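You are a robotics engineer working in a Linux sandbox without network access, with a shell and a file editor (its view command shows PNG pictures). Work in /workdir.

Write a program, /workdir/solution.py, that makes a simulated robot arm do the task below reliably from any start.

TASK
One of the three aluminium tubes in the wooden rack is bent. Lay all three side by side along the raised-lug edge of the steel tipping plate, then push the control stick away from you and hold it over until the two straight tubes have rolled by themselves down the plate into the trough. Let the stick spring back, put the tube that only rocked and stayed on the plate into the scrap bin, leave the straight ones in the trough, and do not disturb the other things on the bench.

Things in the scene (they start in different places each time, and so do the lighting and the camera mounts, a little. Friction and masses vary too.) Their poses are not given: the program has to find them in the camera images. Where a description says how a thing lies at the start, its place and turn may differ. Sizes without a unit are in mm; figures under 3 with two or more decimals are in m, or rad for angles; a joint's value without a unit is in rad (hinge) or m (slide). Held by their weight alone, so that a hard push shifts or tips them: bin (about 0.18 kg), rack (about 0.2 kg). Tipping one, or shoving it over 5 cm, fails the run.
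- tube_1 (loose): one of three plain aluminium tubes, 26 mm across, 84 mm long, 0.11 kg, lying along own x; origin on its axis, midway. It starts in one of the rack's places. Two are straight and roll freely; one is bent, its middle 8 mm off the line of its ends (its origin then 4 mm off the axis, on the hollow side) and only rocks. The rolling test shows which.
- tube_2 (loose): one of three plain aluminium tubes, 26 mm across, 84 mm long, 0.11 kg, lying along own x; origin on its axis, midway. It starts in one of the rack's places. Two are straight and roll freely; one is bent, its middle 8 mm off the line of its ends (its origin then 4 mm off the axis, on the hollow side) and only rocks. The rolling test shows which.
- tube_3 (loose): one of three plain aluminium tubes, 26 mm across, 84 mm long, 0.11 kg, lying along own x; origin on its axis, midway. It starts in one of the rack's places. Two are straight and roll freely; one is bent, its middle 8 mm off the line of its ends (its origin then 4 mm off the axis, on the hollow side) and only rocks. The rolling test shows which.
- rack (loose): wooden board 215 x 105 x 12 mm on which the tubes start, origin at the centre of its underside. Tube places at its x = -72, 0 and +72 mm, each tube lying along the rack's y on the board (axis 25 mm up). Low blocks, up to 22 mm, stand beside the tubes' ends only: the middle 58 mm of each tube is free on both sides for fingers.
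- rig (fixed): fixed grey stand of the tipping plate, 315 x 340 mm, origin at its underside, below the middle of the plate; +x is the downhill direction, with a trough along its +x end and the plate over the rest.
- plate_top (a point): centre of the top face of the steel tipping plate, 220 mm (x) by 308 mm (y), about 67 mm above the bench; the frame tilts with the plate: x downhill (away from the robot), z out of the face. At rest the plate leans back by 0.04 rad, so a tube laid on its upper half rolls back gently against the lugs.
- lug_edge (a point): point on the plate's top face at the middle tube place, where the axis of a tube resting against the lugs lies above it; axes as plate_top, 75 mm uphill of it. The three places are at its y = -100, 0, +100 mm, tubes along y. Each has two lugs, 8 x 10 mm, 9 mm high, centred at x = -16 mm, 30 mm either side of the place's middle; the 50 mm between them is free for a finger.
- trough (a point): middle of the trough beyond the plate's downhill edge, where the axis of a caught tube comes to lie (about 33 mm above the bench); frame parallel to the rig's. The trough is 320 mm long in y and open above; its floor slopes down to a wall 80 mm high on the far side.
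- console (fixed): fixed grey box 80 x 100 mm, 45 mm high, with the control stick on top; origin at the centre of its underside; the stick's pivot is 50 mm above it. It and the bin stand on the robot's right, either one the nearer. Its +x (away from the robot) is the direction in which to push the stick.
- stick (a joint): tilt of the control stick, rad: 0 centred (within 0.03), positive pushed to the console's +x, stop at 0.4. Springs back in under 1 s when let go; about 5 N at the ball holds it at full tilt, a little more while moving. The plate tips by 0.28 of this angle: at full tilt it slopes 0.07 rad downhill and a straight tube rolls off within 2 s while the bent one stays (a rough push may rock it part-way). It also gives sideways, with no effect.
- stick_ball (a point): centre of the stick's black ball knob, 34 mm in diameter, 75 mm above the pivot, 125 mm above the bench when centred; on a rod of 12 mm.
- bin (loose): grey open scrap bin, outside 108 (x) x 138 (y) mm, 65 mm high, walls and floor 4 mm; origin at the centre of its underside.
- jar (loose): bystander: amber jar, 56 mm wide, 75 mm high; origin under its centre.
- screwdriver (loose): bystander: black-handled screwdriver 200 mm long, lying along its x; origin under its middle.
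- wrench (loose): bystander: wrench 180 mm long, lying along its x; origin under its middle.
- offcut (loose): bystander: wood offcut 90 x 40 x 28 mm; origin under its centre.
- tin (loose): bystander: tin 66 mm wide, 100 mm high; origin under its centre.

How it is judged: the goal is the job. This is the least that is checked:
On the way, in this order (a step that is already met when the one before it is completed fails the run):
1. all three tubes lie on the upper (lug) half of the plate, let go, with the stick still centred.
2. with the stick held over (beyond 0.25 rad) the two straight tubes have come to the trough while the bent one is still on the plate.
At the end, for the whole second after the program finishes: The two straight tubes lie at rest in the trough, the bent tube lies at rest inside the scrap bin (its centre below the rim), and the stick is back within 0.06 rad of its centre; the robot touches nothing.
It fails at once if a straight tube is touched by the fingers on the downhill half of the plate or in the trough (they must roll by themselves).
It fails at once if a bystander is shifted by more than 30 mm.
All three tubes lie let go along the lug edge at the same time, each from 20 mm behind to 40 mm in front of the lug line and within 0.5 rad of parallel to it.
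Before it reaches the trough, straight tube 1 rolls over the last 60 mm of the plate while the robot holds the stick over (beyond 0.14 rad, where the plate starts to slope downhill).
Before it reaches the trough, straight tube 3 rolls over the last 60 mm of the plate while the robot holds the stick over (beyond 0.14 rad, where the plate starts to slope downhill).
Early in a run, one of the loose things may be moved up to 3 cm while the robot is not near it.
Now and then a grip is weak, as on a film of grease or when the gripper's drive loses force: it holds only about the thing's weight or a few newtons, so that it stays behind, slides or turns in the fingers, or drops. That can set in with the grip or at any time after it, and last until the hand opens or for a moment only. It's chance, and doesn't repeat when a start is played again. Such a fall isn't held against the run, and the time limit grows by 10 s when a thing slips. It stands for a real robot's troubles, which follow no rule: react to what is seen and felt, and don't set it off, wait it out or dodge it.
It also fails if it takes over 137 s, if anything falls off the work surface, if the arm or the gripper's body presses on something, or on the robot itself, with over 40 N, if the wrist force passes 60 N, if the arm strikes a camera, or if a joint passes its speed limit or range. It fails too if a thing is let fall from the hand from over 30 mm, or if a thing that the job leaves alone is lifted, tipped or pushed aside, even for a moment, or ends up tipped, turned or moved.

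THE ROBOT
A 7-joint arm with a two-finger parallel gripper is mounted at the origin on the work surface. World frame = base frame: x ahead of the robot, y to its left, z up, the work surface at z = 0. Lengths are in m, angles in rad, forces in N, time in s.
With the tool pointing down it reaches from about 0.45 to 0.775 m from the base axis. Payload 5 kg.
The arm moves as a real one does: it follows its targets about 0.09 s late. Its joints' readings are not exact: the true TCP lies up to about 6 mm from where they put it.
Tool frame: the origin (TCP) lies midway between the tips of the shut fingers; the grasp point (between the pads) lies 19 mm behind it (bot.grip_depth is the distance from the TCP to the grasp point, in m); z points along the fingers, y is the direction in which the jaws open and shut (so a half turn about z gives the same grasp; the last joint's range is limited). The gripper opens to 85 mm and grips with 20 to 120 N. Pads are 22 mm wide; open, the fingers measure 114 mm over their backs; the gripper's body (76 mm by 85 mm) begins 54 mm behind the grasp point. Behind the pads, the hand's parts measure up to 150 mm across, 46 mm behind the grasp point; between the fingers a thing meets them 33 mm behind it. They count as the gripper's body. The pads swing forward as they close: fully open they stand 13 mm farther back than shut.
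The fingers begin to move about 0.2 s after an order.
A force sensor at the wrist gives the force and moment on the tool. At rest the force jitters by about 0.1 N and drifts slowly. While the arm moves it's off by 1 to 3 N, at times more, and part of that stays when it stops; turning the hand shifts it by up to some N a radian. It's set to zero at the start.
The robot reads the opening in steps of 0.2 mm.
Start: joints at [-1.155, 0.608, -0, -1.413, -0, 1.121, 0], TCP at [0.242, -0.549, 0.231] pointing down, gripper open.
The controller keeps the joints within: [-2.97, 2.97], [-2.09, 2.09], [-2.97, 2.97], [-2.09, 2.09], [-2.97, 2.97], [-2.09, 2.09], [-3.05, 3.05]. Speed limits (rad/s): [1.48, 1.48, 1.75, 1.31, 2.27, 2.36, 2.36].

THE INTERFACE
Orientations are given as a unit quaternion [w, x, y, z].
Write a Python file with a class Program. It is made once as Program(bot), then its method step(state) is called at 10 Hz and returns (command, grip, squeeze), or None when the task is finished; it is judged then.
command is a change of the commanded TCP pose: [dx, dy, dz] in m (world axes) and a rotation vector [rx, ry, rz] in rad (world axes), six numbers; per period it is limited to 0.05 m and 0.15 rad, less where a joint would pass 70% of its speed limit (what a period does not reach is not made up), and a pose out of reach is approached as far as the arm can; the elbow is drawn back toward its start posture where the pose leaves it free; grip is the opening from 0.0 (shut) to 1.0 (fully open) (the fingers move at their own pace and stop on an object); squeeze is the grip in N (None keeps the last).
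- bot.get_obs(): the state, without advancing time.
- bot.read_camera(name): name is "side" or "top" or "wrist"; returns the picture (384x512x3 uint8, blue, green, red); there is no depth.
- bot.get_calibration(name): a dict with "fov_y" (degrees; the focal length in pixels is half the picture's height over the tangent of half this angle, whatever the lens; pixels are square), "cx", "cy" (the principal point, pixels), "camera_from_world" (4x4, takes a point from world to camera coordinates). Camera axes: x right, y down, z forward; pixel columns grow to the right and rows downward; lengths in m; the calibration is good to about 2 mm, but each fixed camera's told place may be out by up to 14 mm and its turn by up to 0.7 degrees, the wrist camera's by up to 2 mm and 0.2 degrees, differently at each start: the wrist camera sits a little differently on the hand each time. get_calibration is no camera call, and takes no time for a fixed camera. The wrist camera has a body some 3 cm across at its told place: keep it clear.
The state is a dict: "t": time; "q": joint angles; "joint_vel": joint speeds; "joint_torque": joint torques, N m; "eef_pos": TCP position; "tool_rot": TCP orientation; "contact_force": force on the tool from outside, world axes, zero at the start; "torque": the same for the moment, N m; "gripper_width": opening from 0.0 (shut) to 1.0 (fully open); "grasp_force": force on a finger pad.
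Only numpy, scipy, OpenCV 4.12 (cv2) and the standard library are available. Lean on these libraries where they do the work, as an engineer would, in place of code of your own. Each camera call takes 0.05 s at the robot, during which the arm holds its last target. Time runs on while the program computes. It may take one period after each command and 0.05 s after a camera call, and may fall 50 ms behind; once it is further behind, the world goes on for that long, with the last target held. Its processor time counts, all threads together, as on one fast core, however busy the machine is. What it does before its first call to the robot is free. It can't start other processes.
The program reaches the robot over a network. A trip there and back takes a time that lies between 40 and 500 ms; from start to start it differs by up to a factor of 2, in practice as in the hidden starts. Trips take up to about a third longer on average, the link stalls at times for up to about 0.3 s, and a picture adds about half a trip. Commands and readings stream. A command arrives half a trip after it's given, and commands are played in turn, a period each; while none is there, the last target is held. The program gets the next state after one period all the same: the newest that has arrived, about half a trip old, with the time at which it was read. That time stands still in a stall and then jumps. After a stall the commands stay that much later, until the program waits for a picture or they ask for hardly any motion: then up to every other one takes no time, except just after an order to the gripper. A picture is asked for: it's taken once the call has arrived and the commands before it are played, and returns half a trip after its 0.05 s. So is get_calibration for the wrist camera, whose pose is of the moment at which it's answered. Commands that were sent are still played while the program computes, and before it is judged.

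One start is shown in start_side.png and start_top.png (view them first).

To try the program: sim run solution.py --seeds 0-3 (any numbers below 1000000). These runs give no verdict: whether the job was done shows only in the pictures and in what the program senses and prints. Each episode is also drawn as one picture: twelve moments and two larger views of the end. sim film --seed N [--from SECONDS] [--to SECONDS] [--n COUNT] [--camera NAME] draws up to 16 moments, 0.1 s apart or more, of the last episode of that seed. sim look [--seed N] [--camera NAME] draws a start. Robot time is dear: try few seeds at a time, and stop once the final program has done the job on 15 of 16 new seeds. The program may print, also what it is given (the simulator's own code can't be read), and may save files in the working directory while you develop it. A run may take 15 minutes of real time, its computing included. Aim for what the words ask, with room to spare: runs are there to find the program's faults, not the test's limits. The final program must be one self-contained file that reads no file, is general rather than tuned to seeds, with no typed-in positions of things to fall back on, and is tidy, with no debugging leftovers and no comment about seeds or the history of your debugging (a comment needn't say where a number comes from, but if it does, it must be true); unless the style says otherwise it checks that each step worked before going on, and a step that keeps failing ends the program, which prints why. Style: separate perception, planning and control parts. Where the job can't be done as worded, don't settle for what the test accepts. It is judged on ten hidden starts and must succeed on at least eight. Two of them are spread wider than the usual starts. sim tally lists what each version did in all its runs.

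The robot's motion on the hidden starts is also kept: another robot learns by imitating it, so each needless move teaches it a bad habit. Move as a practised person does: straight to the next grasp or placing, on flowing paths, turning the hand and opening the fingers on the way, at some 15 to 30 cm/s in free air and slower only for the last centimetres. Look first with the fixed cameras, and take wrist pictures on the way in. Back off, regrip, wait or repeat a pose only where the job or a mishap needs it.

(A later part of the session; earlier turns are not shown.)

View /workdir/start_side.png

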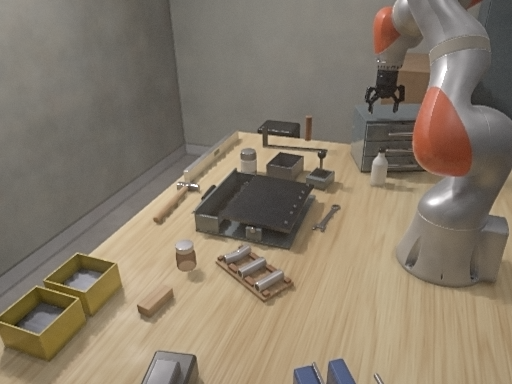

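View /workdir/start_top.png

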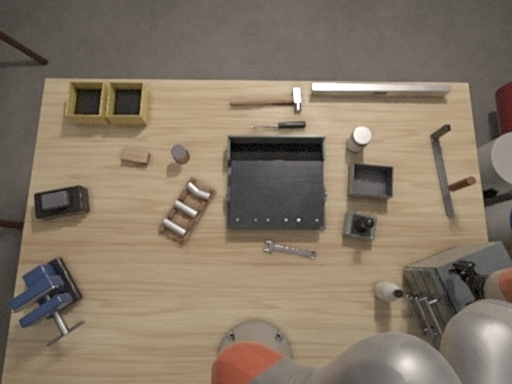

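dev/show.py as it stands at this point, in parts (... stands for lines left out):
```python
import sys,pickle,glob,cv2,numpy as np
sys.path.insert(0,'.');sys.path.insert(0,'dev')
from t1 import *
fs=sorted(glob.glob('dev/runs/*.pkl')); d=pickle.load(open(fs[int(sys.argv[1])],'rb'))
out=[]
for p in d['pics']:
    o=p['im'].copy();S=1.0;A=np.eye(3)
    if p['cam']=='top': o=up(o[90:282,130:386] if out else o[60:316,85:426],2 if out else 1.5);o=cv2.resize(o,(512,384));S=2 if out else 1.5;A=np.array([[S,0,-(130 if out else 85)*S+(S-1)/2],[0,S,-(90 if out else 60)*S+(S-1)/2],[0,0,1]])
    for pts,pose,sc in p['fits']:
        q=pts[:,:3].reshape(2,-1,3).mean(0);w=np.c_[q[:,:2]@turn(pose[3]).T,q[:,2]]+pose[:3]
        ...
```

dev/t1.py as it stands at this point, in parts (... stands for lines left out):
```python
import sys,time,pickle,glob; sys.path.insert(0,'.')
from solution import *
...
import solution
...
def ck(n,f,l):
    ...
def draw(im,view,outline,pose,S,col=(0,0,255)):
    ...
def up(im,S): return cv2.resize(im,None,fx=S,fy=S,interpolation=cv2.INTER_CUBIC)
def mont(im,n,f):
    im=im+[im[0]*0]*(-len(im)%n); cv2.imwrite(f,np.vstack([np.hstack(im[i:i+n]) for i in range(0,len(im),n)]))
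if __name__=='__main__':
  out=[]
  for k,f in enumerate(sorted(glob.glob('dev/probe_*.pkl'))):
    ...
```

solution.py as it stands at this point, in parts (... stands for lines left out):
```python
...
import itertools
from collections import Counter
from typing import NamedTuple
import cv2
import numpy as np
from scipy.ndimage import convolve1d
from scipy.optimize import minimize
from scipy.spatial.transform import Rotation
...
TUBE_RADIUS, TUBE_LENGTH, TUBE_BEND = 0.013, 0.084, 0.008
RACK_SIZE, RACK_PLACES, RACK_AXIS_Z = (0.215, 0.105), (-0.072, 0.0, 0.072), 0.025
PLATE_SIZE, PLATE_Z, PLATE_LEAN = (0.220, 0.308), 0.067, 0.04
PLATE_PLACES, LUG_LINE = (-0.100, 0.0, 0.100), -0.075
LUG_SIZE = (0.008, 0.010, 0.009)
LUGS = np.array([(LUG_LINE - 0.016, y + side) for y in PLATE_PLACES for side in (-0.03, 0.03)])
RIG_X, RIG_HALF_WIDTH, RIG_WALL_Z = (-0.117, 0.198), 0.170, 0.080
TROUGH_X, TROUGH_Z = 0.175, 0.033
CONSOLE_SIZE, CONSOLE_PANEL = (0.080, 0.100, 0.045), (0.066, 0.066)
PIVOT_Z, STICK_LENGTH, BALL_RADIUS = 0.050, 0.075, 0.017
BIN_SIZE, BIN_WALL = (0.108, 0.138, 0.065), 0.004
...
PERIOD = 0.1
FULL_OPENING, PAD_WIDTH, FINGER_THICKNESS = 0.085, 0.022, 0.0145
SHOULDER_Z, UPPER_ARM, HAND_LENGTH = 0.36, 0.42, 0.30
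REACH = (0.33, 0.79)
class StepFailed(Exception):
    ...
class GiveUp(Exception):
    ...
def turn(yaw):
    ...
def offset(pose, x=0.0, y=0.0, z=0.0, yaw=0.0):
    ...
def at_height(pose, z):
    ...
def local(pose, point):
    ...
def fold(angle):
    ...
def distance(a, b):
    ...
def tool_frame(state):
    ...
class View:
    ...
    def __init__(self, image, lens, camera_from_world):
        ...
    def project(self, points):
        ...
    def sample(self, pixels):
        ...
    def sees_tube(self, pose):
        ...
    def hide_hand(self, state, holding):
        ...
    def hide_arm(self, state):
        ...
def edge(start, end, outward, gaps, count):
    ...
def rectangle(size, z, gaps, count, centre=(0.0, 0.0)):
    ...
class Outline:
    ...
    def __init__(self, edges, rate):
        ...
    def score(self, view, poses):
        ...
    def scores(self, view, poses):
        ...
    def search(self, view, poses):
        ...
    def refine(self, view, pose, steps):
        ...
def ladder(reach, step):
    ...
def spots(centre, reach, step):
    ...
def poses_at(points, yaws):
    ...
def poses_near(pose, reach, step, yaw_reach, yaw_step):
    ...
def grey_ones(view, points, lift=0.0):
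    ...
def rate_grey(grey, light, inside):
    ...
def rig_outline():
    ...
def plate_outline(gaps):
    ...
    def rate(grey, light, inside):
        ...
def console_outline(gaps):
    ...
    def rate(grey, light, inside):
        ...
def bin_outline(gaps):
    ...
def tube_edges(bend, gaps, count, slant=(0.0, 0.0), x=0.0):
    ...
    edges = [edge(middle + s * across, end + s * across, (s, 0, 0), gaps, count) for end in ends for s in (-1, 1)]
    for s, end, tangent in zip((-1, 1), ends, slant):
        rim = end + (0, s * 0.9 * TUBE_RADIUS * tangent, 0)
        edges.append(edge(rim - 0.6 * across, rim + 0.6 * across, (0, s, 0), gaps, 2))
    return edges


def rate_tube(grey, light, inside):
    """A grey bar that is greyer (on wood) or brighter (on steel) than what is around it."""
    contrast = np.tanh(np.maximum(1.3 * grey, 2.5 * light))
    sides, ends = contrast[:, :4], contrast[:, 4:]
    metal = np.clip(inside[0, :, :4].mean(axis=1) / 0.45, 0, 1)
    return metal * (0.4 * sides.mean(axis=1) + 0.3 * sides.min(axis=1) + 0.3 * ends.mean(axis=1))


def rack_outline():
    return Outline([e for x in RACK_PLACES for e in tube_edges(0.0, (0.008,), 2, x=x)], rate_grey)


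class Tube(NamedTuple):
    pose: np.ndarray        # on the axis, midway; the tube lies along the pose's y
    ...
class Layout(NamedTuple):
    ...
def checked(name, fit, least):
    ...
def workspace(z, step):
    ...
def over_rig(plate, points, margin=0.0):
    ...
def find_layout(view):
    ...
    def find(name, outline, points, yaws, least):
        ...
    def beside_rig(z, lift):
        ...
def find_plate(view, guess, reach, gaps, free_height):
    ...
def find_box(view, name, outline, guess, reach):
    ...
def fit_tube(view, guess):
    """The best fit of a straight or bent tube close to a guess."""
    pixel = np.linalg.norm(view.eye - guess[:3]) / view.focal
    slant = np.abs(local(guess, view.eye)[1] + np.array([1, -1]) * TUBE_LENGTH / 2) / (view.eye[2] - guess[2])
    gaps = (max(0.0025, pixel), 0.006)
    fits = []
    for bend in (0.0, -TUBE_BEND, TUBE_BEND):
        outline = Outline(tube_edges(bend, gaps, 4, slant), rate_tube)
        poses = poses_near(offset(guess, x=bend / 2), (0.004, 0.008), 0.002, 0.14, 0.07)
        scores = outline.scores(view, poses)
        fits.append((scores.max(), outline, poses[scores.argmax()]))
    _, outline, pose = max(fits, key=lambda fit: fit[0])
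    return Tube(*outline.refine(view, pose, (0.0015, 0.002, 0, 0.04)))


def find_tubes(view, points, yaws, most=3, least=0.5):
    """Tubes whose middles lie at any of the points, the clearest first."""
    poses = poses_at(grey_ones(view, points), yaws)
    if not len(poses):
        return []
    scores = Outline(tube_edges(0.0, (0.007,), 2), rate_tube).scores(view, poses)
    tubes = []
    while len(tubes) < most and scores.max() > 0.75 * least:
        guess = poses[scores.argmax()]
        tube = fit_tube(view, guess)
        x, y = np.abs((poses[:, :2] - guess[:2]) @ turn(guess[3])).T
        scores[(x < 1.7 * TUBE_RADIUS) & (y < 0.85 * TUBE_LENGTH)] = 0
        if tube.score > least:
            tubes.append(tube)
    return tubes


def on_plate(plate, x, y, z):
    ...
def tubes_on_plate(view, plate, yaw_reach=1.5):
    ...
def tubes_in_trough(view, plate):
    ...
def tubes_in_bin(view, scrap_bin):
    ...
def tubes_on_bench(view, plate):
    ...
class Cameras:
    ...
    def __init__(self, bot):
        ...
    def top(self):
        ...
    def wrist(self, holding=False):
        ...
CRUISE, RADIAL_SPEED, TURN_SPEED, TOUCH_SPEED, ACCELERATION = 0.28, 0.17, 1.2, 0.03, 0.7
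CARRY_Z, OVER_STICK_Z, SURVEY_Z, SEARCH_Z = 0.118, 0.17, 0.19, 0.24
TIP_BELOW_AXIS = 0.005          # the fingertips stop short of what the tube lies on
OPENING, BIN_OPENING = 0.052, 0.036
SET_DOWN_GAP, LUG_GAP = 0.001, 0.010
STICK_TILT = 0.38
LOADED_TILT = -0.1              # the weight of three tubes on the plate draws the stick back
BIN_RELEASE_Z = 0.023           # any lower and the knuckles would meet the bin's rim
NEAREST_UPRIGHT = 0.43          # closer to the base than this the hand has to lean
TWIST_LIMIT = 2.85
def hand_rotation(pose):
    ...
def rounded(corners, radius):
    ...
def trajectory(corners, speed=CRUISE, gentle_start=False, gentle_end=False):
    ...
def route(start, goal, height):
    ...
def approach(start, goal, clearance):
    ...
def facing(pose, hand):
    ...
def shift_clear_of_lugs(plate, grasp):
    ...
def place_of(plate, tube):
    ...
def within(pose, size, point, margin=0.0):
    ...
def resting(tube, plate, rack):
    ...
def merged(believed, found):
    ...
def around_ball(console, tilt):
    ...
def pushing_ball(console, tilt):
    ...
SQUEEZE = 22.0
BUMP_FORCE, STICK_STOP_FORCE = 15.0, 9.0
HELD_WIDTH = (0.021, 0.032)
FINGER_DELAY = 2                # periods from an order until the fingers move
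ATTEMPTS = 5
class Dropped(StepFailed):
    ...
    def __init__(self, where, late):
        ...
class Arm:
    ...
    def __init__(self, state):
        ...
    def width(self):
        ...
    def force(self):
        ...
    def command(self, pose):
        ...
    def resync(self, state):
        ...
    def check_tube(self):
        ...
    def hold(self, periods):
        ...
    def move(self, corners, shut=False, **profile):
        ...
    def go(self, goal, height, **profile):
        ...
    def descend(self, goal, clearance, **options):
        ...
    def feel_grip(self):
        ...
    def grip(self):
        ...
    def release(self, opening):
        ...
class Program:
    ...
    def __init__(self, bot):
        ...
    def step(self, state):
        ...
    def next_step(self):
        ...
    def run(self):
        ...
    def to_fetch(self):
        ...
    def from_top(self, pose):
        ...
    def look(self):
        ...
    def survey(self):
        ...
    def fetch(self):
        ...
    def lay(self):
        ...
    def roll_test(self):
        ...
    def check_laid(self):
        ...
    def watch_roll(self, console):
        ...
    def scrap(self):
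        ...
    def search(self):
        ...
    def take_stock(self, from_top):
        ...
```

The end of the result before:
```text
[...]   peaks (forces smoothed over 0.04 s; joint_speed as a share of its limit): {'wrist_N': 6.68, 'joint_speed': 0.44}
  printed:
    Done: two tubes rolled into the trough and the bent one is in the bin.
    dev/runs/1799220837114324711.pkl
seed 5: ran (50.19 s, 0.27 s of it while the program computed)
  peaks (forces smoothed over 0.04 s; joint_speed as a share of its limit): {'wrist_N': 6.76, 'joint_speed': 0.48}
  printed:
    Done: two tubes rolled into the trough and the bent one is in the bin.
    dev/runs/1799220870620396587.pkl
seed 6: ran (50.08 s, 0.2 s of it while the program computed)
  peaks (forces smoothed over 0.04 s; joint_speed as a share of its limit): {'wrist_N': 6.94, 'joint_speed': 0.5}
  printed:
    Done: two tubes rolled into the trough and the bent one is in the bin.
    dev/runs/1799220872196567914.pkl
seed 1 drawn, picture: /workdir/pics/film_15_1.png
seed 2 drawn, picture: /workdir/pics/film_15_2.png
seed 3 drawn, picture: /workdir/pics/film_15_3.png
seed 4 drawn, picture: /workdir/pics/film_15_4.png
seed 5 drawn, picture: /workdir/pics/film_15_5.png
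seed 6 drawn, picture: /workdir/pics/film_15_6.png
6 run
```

```bash
cd /workdir; cat > dev/ends.py <<'E'
import sys,cv2,numpy as np
im=[]
for f in sys.argv[1:]:
    a=cv2.imread(f);w=a[675:,:600];t=a[675:,600:]
    o=np.hstack([cv2.resize(w[50:400,100:450],(250,250)),cv2.resize(t[70:330,110:490],(365,250))]);cv2.putText(o,f[-11:-4],(5,15),0,.5,(0,255,255));im.append(o)
im+=[im[0]*0]*(-len(im)%3);cv2.imwrite('dev/b.png',np.vstack([np.hstack(im[i:i+3]) for i in range(0,len(im),3)]))
E
python3 dev/ends.py pics/film_15_*.png; python3 dev/show.py 0; cat > dev/stat.py <<'E'
import sys,pickle,glob,numpy as np
np.set_printoptions(precision=3,suppress=True,linewidth=220)
for f in sorted(glob.glob('dev/runs/*.pkl'))[int(sys.argv[1]):]:
    d=pickle.load(open(f,'rb'))
    print(f[-12:],'plate',d['plate'],'con',d['console'],'bin',d['bin'])
    print('   ',' | '.join(p['cam'][0]+' '+' '.join(f'{x[2]:.2f}' for x in p['fits']) for p in d['pics']))
    L=d['log'];g=[];cur=[]
    for st,p,o,h in L:
        if h: cur.append((st['gripper_width']*85,st['grasp_force']))
        elif cur: c=np.array(cur);g.append(f'w{c[:,0].min():.1f}-{c[:,0].max():.1f} F{c[:,1].min():.0f}');cur=[]
    F=np.array([st['contact_force'] for st,*_ in L]);i=np.linalg.norm(F,axis=1).argmax()
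    print('   ',g,'Fmax',F[i],round(L[i][0]['t'],1),'picerr',max(np.linalg.norm(p['st']['eef_pos']-p['cmd'][:3]) for p in d['pics']).round(4),'q4',min(st['q'][3] for st,*_ in L).round(2),'q7',min(st['q'][6] for st,*_ in L).round(2))
E
python3 dev/stat.py 0
```

View /workdir/dev/b.png

View /workdir/dev/a.png

```text
76167162.pkl plate [0.509 0.042 0.069 0.008] con [ 0.425 -0.278  0.002  0.148] bin [ 0.59  -0.341  0.002 -0.143]
    t 0.61 0.54 0.62 0.78 0.68 0.50 | w 0.68 0.63 | w 0.71 0.63 | w 0.72 0.63 | w 0.72 | w 0.62 | t 0.91 0.92 0.93 | t 0.90 0.90 0.93 0.40 0.43 0.34 | w 0.86 0.45 | w 0.52 | w 0.36 0.39 0.36 0.36 0.40
    ['w25.7-25.7 F22', 'w24.9-25.1 F11', 'w24.9-24.9 F24', 'w25.7-25.9 F22'] Fmax [-6.597 -2.3   -6.466] 32.5 picerr 0.0005 q4 -2.03 q7 -2.38
14324711.pkl plate [ 0.523  0.064  0.067 -0.091] con [ 0.551 -0.233  0.     0.005] bin [ 0.433 -0.252  0.    -0.088]
    t 0.63 0.56 0.63 0.66 0.67 0.48 | w 0.77 0.75 | w 0.66 0.67 | w 0.66 0.68 | w 0.71 | w 0.65 | t 0.95 0.93 0.94 | t 0.95 0.91 0.46 0.94 0.37 0.35 0.35 | w 0.88 0.37 0.35 | w 0.50 | w 0.75
    ['w24.9-24.9 F23', 'w24.9-24.9 F24', 'w25.9-25.9 F21', 'w25.9-25.9 F22'] Fmax [ 0.069 -0.391  8.973] 25.2 picerr 0.0004 q4 -1.98 q7 -2.16
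23827560.pkl plate [0.537 0.026 0.069 0.086] con [ 0.433 -0.294  0.002  0.075] bin [ 0.597 -0.342  0.002  0.134]
    t 0.68 0.53 0.60 0.76 0.70 0.53 | w 0.72 0.67 | w 0.70 0.69 0.59 | w 0.72 0.55 | w 0.69 | w 0.59 | t 0.86 0.81 0.88 | t 0.90 0.89 0.44 0.93 0.44 0.37 | w 0.84 0.40 | w 0.49 | w 0.58
    ['w24.9-24.9 F24', 'w24.9-24.9 F23', 'w25.7-25.7 F21', 'w25.7-25.7 F22'] Fmax [-1.503  0.592  7.976] 17.3 picerr 0.0004 q4 -1.99 q7 -2.33
33475492.pkl plate [ 0.535 -0.007  0.068 -0.091] con [ 0.437 -0.301  0.001 -0.079] bin [ 0.586 -0.362  0.001 -0.136]
    t 0.65 0.65 0.74 0.72 0.71 0.46 | w 0.73 0.70 | w 0.77 0.66 0.65 | w 0.77 0.71 | w 0.72 0.34 | w 0.71 | t 0.93 0.91 0.85 | t 0.90 0.91 0.90 0.35 0.37 0.42 0.35 | w 0.84 0.41 0.33 | w 0.65 | w 0.40
    ['w24.9-25.1 F16', 'w24.9-24.9 F23', 'w25.7-25.7 F22', 'w25.7-25.7 F22'] Fmax [-5.02   0.557  5.117] 32.7 picerr 0.0005 q4 -2.0 q7 -2.14
20396587.pkl plate [ 0.505  0.     0.066 -0.053] con [ 0.542 -0.351 -0.001  0.052] bin [ 0.385 -0.385 -0.001  0.11 ]
    t 0.65 0.63 0.71 0.72 0.62 0.51 | w 0.82 0.80 | w 0.67 0.70 | w 0.66 0.70 | w 0.66 | w 0.63 | t 0.95 0.90 0.85 | t 0.91 0.87 0.40 0.94 0.39 0.28 | w 0.84 0.46 | w 0.56 | w 0.42
    ['w24.9-24.9 F23', 'w25.9-25.9 F21', 'w24.9-24.9 F23', 'w25.7-25.7 F22'] Fmax [-4.527 -0.869  5.146] 34.4 picerr 0.0004 q4 -2.02 q7 -2.48
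96567914.pkl plate [ 0.536  0.003  0.069 -0.04 ] con [ 0.419 -0.326  0.002  0.079] bin [ 0.595 -0.396  0.002 -0.112]
    t 0.60 0.56 0.63 0.73 0.66 0.46 | w 0.86 0.78 | w 0.77 0.70 | w 0.77 0.65 | w 0.77 | w 0.61 | t 0.91 0.92 0.87 | t 0.92 0.90 0.91 0.37 0.30 | w 0.91 0.48 0.43 | w 0.55 | w 0.77
    ['w25.7-25.7 F21', 'w24.9-24.9 F24', 'w24.9-24.9 F24', 'w25.7-25.7 F22'] Fmax [-5.101 -1.507  5.289] 34.2 picerr 0.0005 q4 -1.94 q7 -2.37
```

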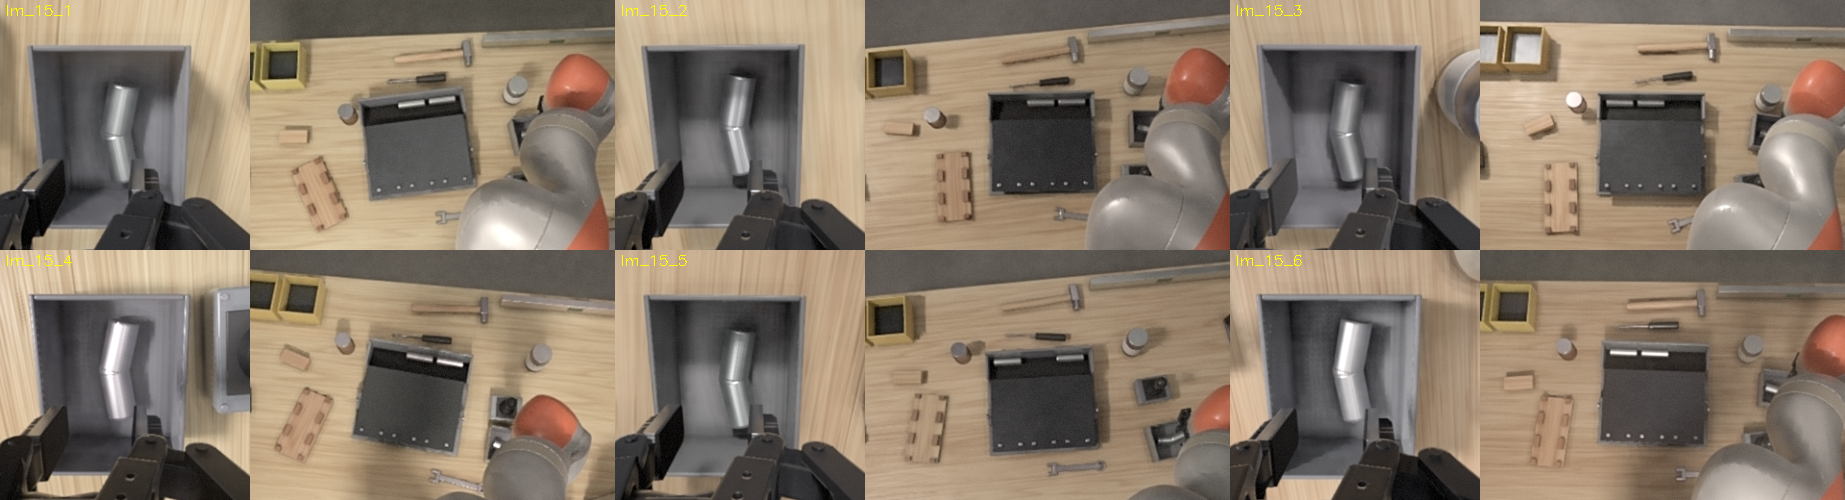

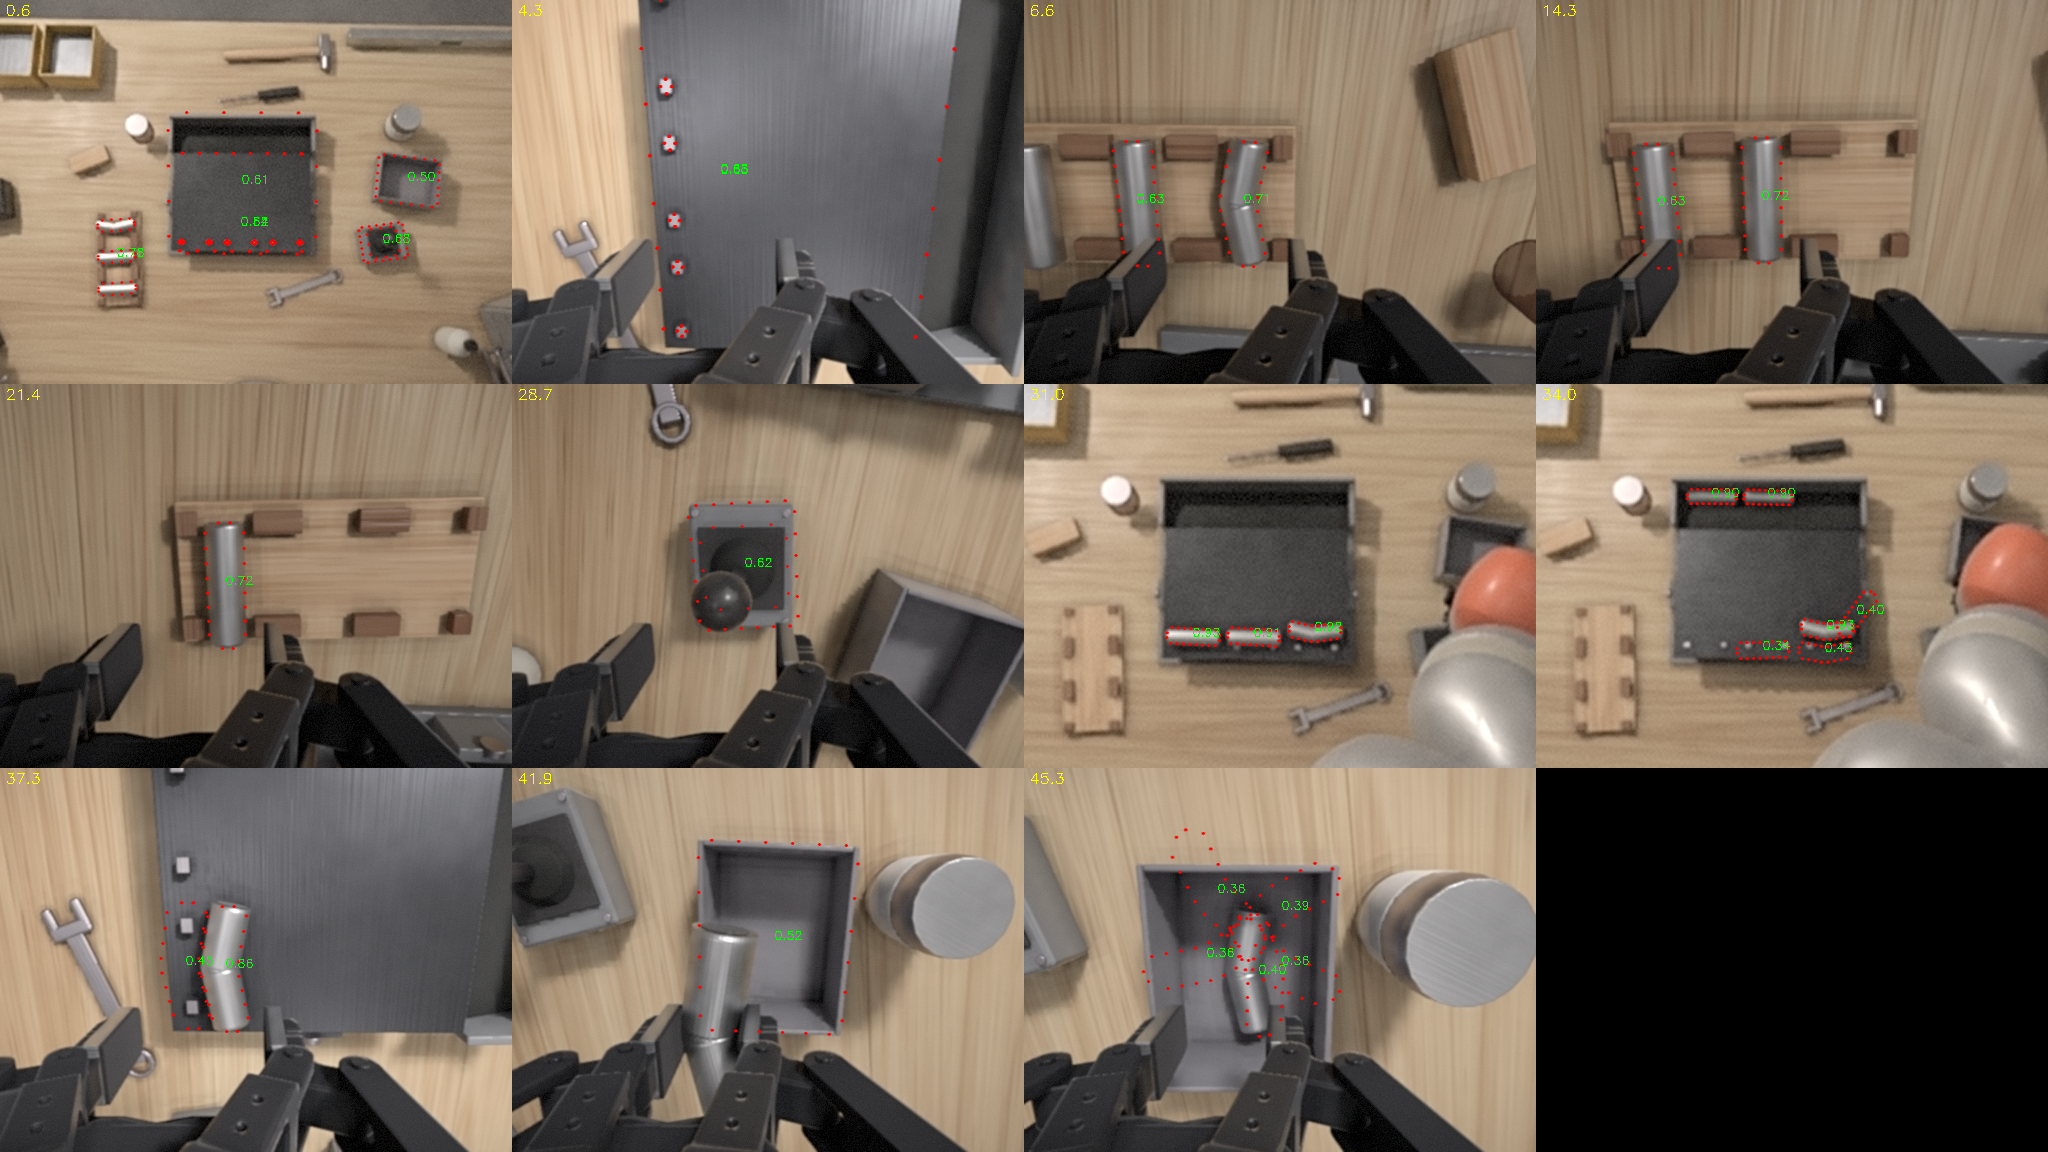

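```bash
cd /workdir; python3 - <<'E'
s=open('solution.py').read()
a=s.index("def rate_tube");b=s.index("def rack_outline")
s=s[:a]+'''def tube_outline(bend, gaps, count, slant=(0.0, 0.0)):
    """A grey bar, greyer than wood or brighter than steel, that darkens from its crown to its flanks."""
    edges = tube_edges(bend, gaps, count, slant)
    for side in edges[:4]:
        border = side[:, :count].mean(axis=0)
        outward = np.sign(side[1, 0] - side[0, 0])
        crown = np.concatenate([border - depth * outward for depth in (0.009, 0.013, 0.017)])
        flank = np.concatenate([border - depth * outward for depth in (0.002, 0.001, 0.0)])
        edges.append(np.stack([crown, flank]))

    def rate(grey, light, inside):
        shading = light[:, 6:]
        contrast = np.tanh(np.maximum(1.3 * grey[:, :6], 2.5 * light[:, :6]))
        sides, ends = np.maximum(contrast[:, :4], 0.8 * np.tanh(2.5 * shading)), contrast[:, 4:]
        metal = np.clip(inside[0, :, :4].mean(axis=1) / 0.45, 0, 1)
        roundness = np.clip(0.5 + 4 * shading, 0, 1).mean(axis=1)
        return metal * roundness * (0.4 * sides.mean(axis=1) + 0.3 * sides.min(axis=1) + 0.3 * ends.mean(axis=1))

    return Outline(edges, rate)


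'''+s[b:]
s=s.replace("Outline(tube_edges(bend, gaps, 4, slant), rate_tube)","tube_outline(bend, gaps, 4, slant)").replace("Outline(tube_edges(0.0, (0.007,), 2), rate_tube)","tube_outline(0.0, (0.007,), 2)")
open('solution.py','w').write(s)
E
cat > dev/t3.py <<'E'
from t1 import *
solution.checked=_c
def view(d,p):
    if p['cam']=='top': v=View(p['im'],d['top'],np.array(d['top']['camera_from_world']));v.hide_arm(p['st'])
    else: v=View(p['im'],d['wrist'],d['wft']@np.linalg.inv(tool_frame(p['st'])));v.hide_hand(p['st'],p['holding'])
    return v
_f=solution.find_tubes
solution.find_tubes=lambda v,p,y,most=3,least=0:_f(v,p,y,4,0.25)
S=lambda T:' '.join(f'{t.score:.2f}' for t in sorted(T,key=lambda t:-t.score))
if __name__=='__main__':
 for f in sorted(glob.glob('dev/runs/*.pkl'))[int(sys.argv[1]):]:
    d=pickle.load(open(f,'rb'));P=d['pics'];print(f)
    if len(P)!=11: continue
    V=[view(d,p) for p in P];sp=d['seen'][0];t=time.process_time()
    print(' top0 bench',S(tubes_on_bench(V[0],sp)),'plate',S(tubes_on_plate(V[0],sp)),'trough',S(tubes_in_trough(V[0],sp)),round(time.process_time()-t,2))
    print(' wrist empty plate',S(tubes_on_plate(V[1],d['plate'])),'bench',S(tubes_on_bench(V[1],d['plate'])),'| con bench',S(tubes_on_bench(V[5],d['plate'])))
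    print(' rack',[S(solution.find_tubes(V[i],spots(at_height(P[i]['cmd'],.026),(.18,.05),.006),P[i]['cmd'][3]+ladder(.45,.15))) for i in (2,3,4)])
    print(' top3',S(tubes_on_plate(V[6],sp)),'top1',S(tubes_on_plate(V[7],sp)),'trough',S(tubes_in_trough(V[7],sp)),'bench',S(tubes_on_bench(V[7],sp)))
    print(' wrist1',S(tubes_on_plate(V[8],d['plate'])),'bin',S(tubes_in_bin(V[10],d['bin'])),'emptybin(top)',S(tubes_in_bin(V[0],d['seen'][3])),'emptybin(hold)',S(tubes_in_bin(V[9],d['bin'])))
E
OMP_NUM_THREADS=1 python3 dev/t3.py 0
mkdir -p dev/looks; for s in $(seq 100 199); do f=$(sim look --seed $s --camera top | awk '{print $2}'); mv $f dev/looks/$s.png; done; ls dev/looks | wc -l
```

```text
100
Traceback (most recent call last):
  File "/workdir/dev/t3.py", line 2, in <module>
    solution.checked=_c
                     ^^
NameError: name '_c' is not defined
```

```bash
cd /workdir; sed -i 's/^solution.checked=_c/import t1; solution.checked=t1._c/' dev/t3.py; OMP_NUM_THREADS=1 python3 dev/t3.py 0
cat > dev/t4.py <<'E'
from t1 import *
import t1
d=pickle.load(open(sorted(glob.glob('dev/probe_*.pkl'))[0],'rb'));ref,c=d['top']
sc=[]
def ck(n,f,l): sc.append(f[1]);return f[0]
solution.checked=ck
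rows=[];ims=[]
for f in sorted(glob.glob('dev/looks/*.png')):
    im=cv2.imread(f);v=View(im,c,np.array(c['camera_from_world']));v.hide_arm(d['st']);sc.clear();L=find_layout(v);rows.append(sc+list(np.array(L)[:,[0,1,3]].ravel()))
    o=up(im[110:300,110:420],1.24);v.projection=np.array([[1,0,-110],[0,1,-110],[0,0,1]])@v.projection
    for ol,p in zip((plate_outline((.002,)),rack_outline(),console_outline((.002,)),bin_outline((.002,))),L):draw(o,v,ol,p,1.24)
    cv2.putText(o,f[-7:-4]+' '+' '.join(f'{x:.2f}' for x in sc),(3,12),0,.45,(0,0,0));ims.append(o)
R=np.array(rows);print(R.min(0));print(R.max(0));print(np.median(R,0))
idx=list(dict.fromkeys([i for k in range(5) for i in np.argsort(R[:,k])[:4]]+[i for k in range(5,17) for i in (R[:,k].argmin(),R[:,k].argmax())]))[:35]
mont([ims[i] for i in idx],5,'dev/a.png')
E
OMP_NUM_THREADS=1 python3 dev/t4.py
```

View /workdir/dev/a.png

```text
dev/runs/1799220833676167162.pkl
 top0 bench 0.75 0.74 0.69 0.64 plate 0.30 0.29 trough 0.28 0.22
 wrist empty plate 0.26 bench 0.36 0.35 0.31 | con bench 0.50 0.37 0.30 0.25
 rack ['0.72 0.63 0.26', '0.73 0.62', '0.74']
 top3 0.93 0.92 0.91 0.44 top1 0.93 0.36 0.33 0.29 trough 0.90 0.90 bench 0.90 0.90 0.64 0.45
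 wrist1 0.86 0.34 0.30 bin 0.66 0.31 0.28 0.28 emptybin(top)  emptybin(hold) 
dev/runs/1799220837114324711.pkl
 top0 bench 0.52 0.51 0.50 0.46 plate 0.28 trough 0.31 0.30 0.27 0.27 0.25
 wrist empty plate 0.26 bench 0.37 0.35 | con bench 0.65 0.50 0.43 0.32
 rack ['0.75 0.67 0.28', '0.76 0.66', '0.78']
 top3 0.95 0.94 0.93 0.33 top1 0.94 0.66 0.35 0.30 trough 0.95 0.91 0.28 bench 0.95 0.91 0.65 0.49
 wrist1 0.88 0.38 0.26 bin 0.79 0.33 0.32 emptybin(top)  emptybin(hold) 
dev/runs/1799220837223827560.pkl
 top0 bench 0.69 0.69 0.67 0.43 plate  trough 0.25 0.26
 wrist empty plate  bench 0.44 0.38 | con bench 0.39 0.34 0.31 0.29
 rack ['0.69 0.69 0.59', '0.72 0.59', '0.72']
 top3 0.88 0.84 0.84 0.35 top1 0.93 0.37 0.29 0.28 trough 0.90 0.89 bench 0.91 0.84 0.54 0.48
 wrist1 0.83 0.39 0.28 bin 0.51 0.33 0.30 0.29 emptybin(top)  emptybin(hold) 
dev/runs/1799220838233475492.pkl
 top0 bench 0.63 0.63 0.61 0.53 plate 0.44 0.43 0.38 0.27 trough  0.2
 wrist empty plate 0.29 bench 0.36 | con bench 0.47 0.45 0.30 0.29
 rack ['0.77 0.66 0.65', '0.77 0.71', '0.72 0.30']
 top3 0.93 0.91 0.85 0.42 top1 0.90 0.38 0.36 0.35 trough 0.91 0.90 bench 0.91 0.90 0.55 0.55
 wrist1 0.85 0.33 0.33 0.33 bin 0.68 0.32 0.31 0.26 emptybin(top)  emptybin(hold) 
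dev/runs/1799220870620396587.pkl
 top0 bench 0.74 0.71 0.71 0.69 plate 0.41 0.32 0.31 trough  0.25
 wrist empty plate 0.38 0.37 bench 0.41 0.40 0.35 0.26 | con bench 0.42 0.33 0.32 0.27
 rack ['0.71 0.67', '0.73 0.66', '0.71']
 top3 0.95 0.90 0.85 0.27 top1 0.94 0.33 0.32 trough 0.91 0.87 bench 0.92 0.88 0.69 0.68
 wrist1 0.86 0.38 0.33 0.32 bin 0.67 0.42 0.30 0.28 emptybin(top) 0.35 emptybin(hold) 
dev/runs/1799220872196567914.pkl
 top0 bench 0.63 0.61 0.60 0.58 plate 0.34 0.32 trough  0.21
 wrist empty plate 0.38 0.35 0.31 bench 0.47 0.45 0.41 | con bench 0.61 0.51 0.42 0.35
 rack ['0.78 0.67', '0.79 0.58', '0.79']
 top3 0.92 0.91 0.88 0.29 top1 0.91 0.36 0.32 0.30 trough 0.92 0.90 bench 0.93 0.91 0.59 0.49
 wrist1 0.91 0.47 0.34 0.27 bin 0.77 0.40 0.40 0.35 emptybin(top)  emptybin(hold) 
[ 0.4427  0.4608  0.5807  0.263   0.2426  0.4843 -0.1317 -0.214   0.3975  0.1943 -0.6732  0.1489 -0.6886 -0.4242  0.3003 -0.7228 -0.2192]
[ 0.7206  0.7717  0.8153  0.7638  0.6072  0.5741  0.1381  0.0988  0.609   0.4686  0.6322  0.6045 -0.2022  0.4516  0.6493 -0.202   0.5081]
[ 0.6076  0.6423  0.7272  0.6423  0.4898  0.5253 -0.0292 -0.0333  0.5013  0.3422  0.0356  0.478  -0.3472 -0.0045  0.4682 -0.35   -0.0185]
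```

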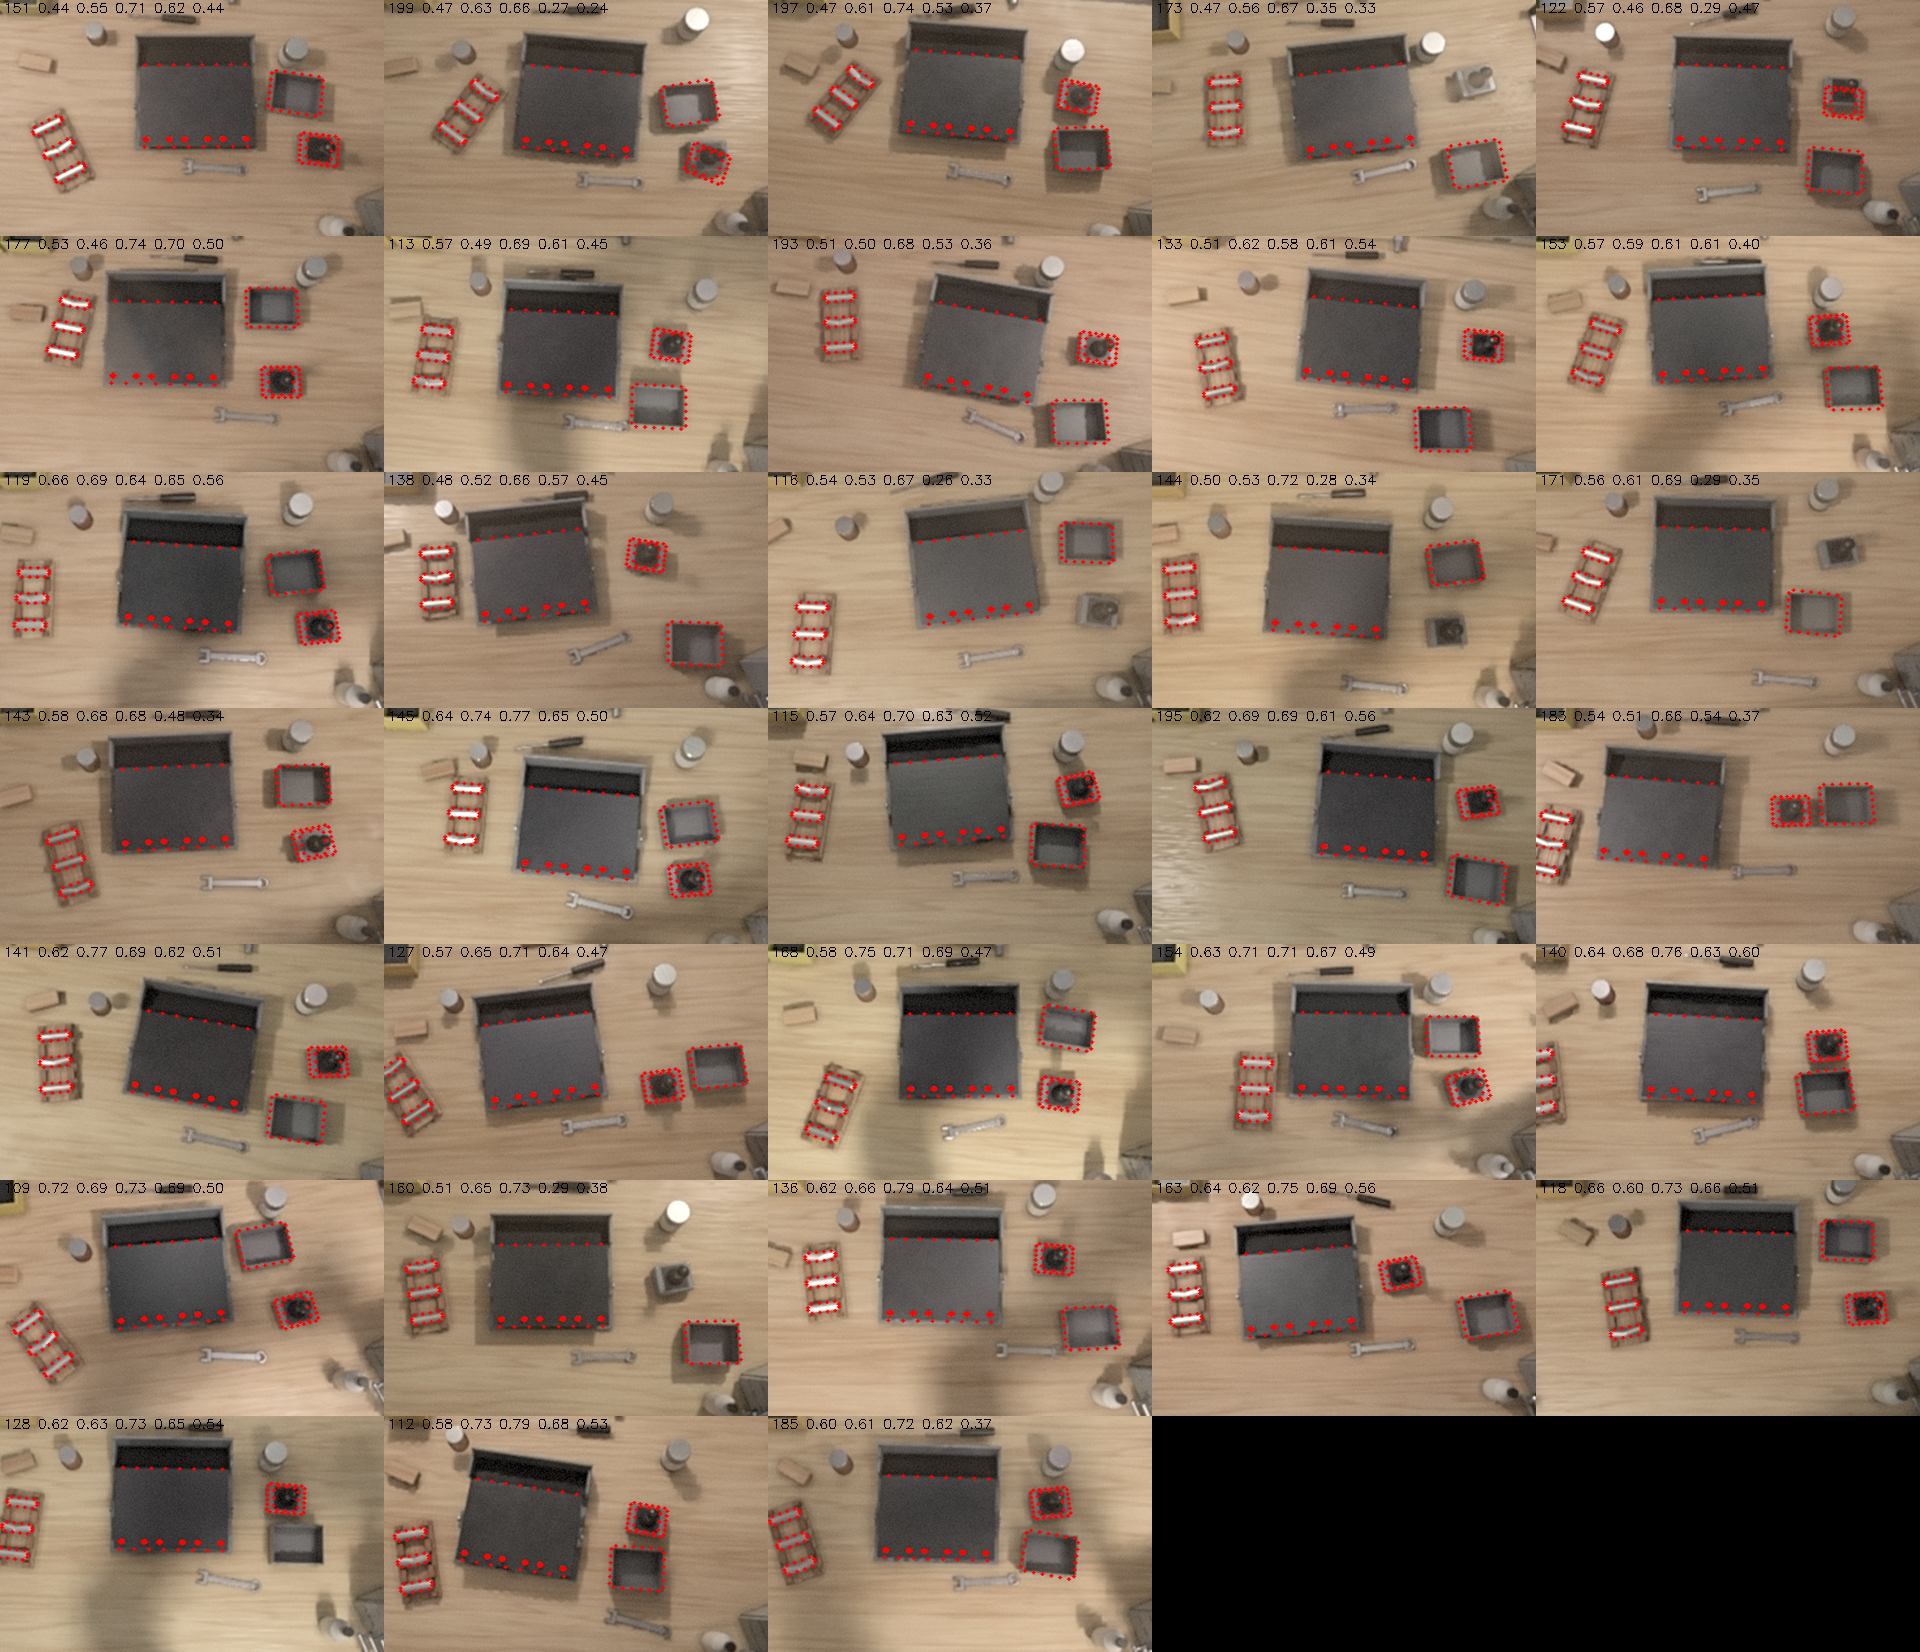

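```bash
cd /workdir; cat > dev/v.py <<'E'
from t1 import *
o=[]
for s in (173,116,144,171,160,199,122,128,183):
    im=cv2.imread(f'dev/looks/{s}.png');f=cv2.GaussianBlur(im.astype(np.float32),(0,0),.6);g=(f[...,2]-f[...,0])/(f[...,2]+f[...,0]+20)
    print(s,np.percentile(g[110:300,110:420],[2,5,10,50,90]))
    o.append(np.hstack([up(im[110:310,270:470],1.6),up(cv2.cvtColor(np.clip(g[110:310,270:470]*900+40,0,255).astype(np.uint8),8),1.6)]))
mont(o,3,'dev/a.png')
for f in sorted(glob.glob('dev/runs/*.pkl')):
  for p in pickle.load(open(f,'rb'))['pics']:
    f=cv2.GaussianBlur(p['im'].astype(np.float32),(0,0),.6);g=(f[...,2]-f[...,0])/(f[...,2]+f[...,0]+20)
    print(p['cam'][0],np.percentile(g[:240] if p['cam']=='wrist' else g[110:300,110:420],[3,50,90]).round(2),end=' ')
  print()
E
PYTHONPATH=dev python3 dev/v.py
```

View /workdir/dev/a.png

```text
Traceback (most recent call last):
  File "/workdir/dev/v.py", line 1, in <module>
    from t1 import *
  File "/workdir/dev/t1.py", line 2, in <module>
    from solution import *
  File "/workdir/solution.py", line 11, in <module>
    import cv2
ModuleNotFoundError: No module named 'cv2'
```

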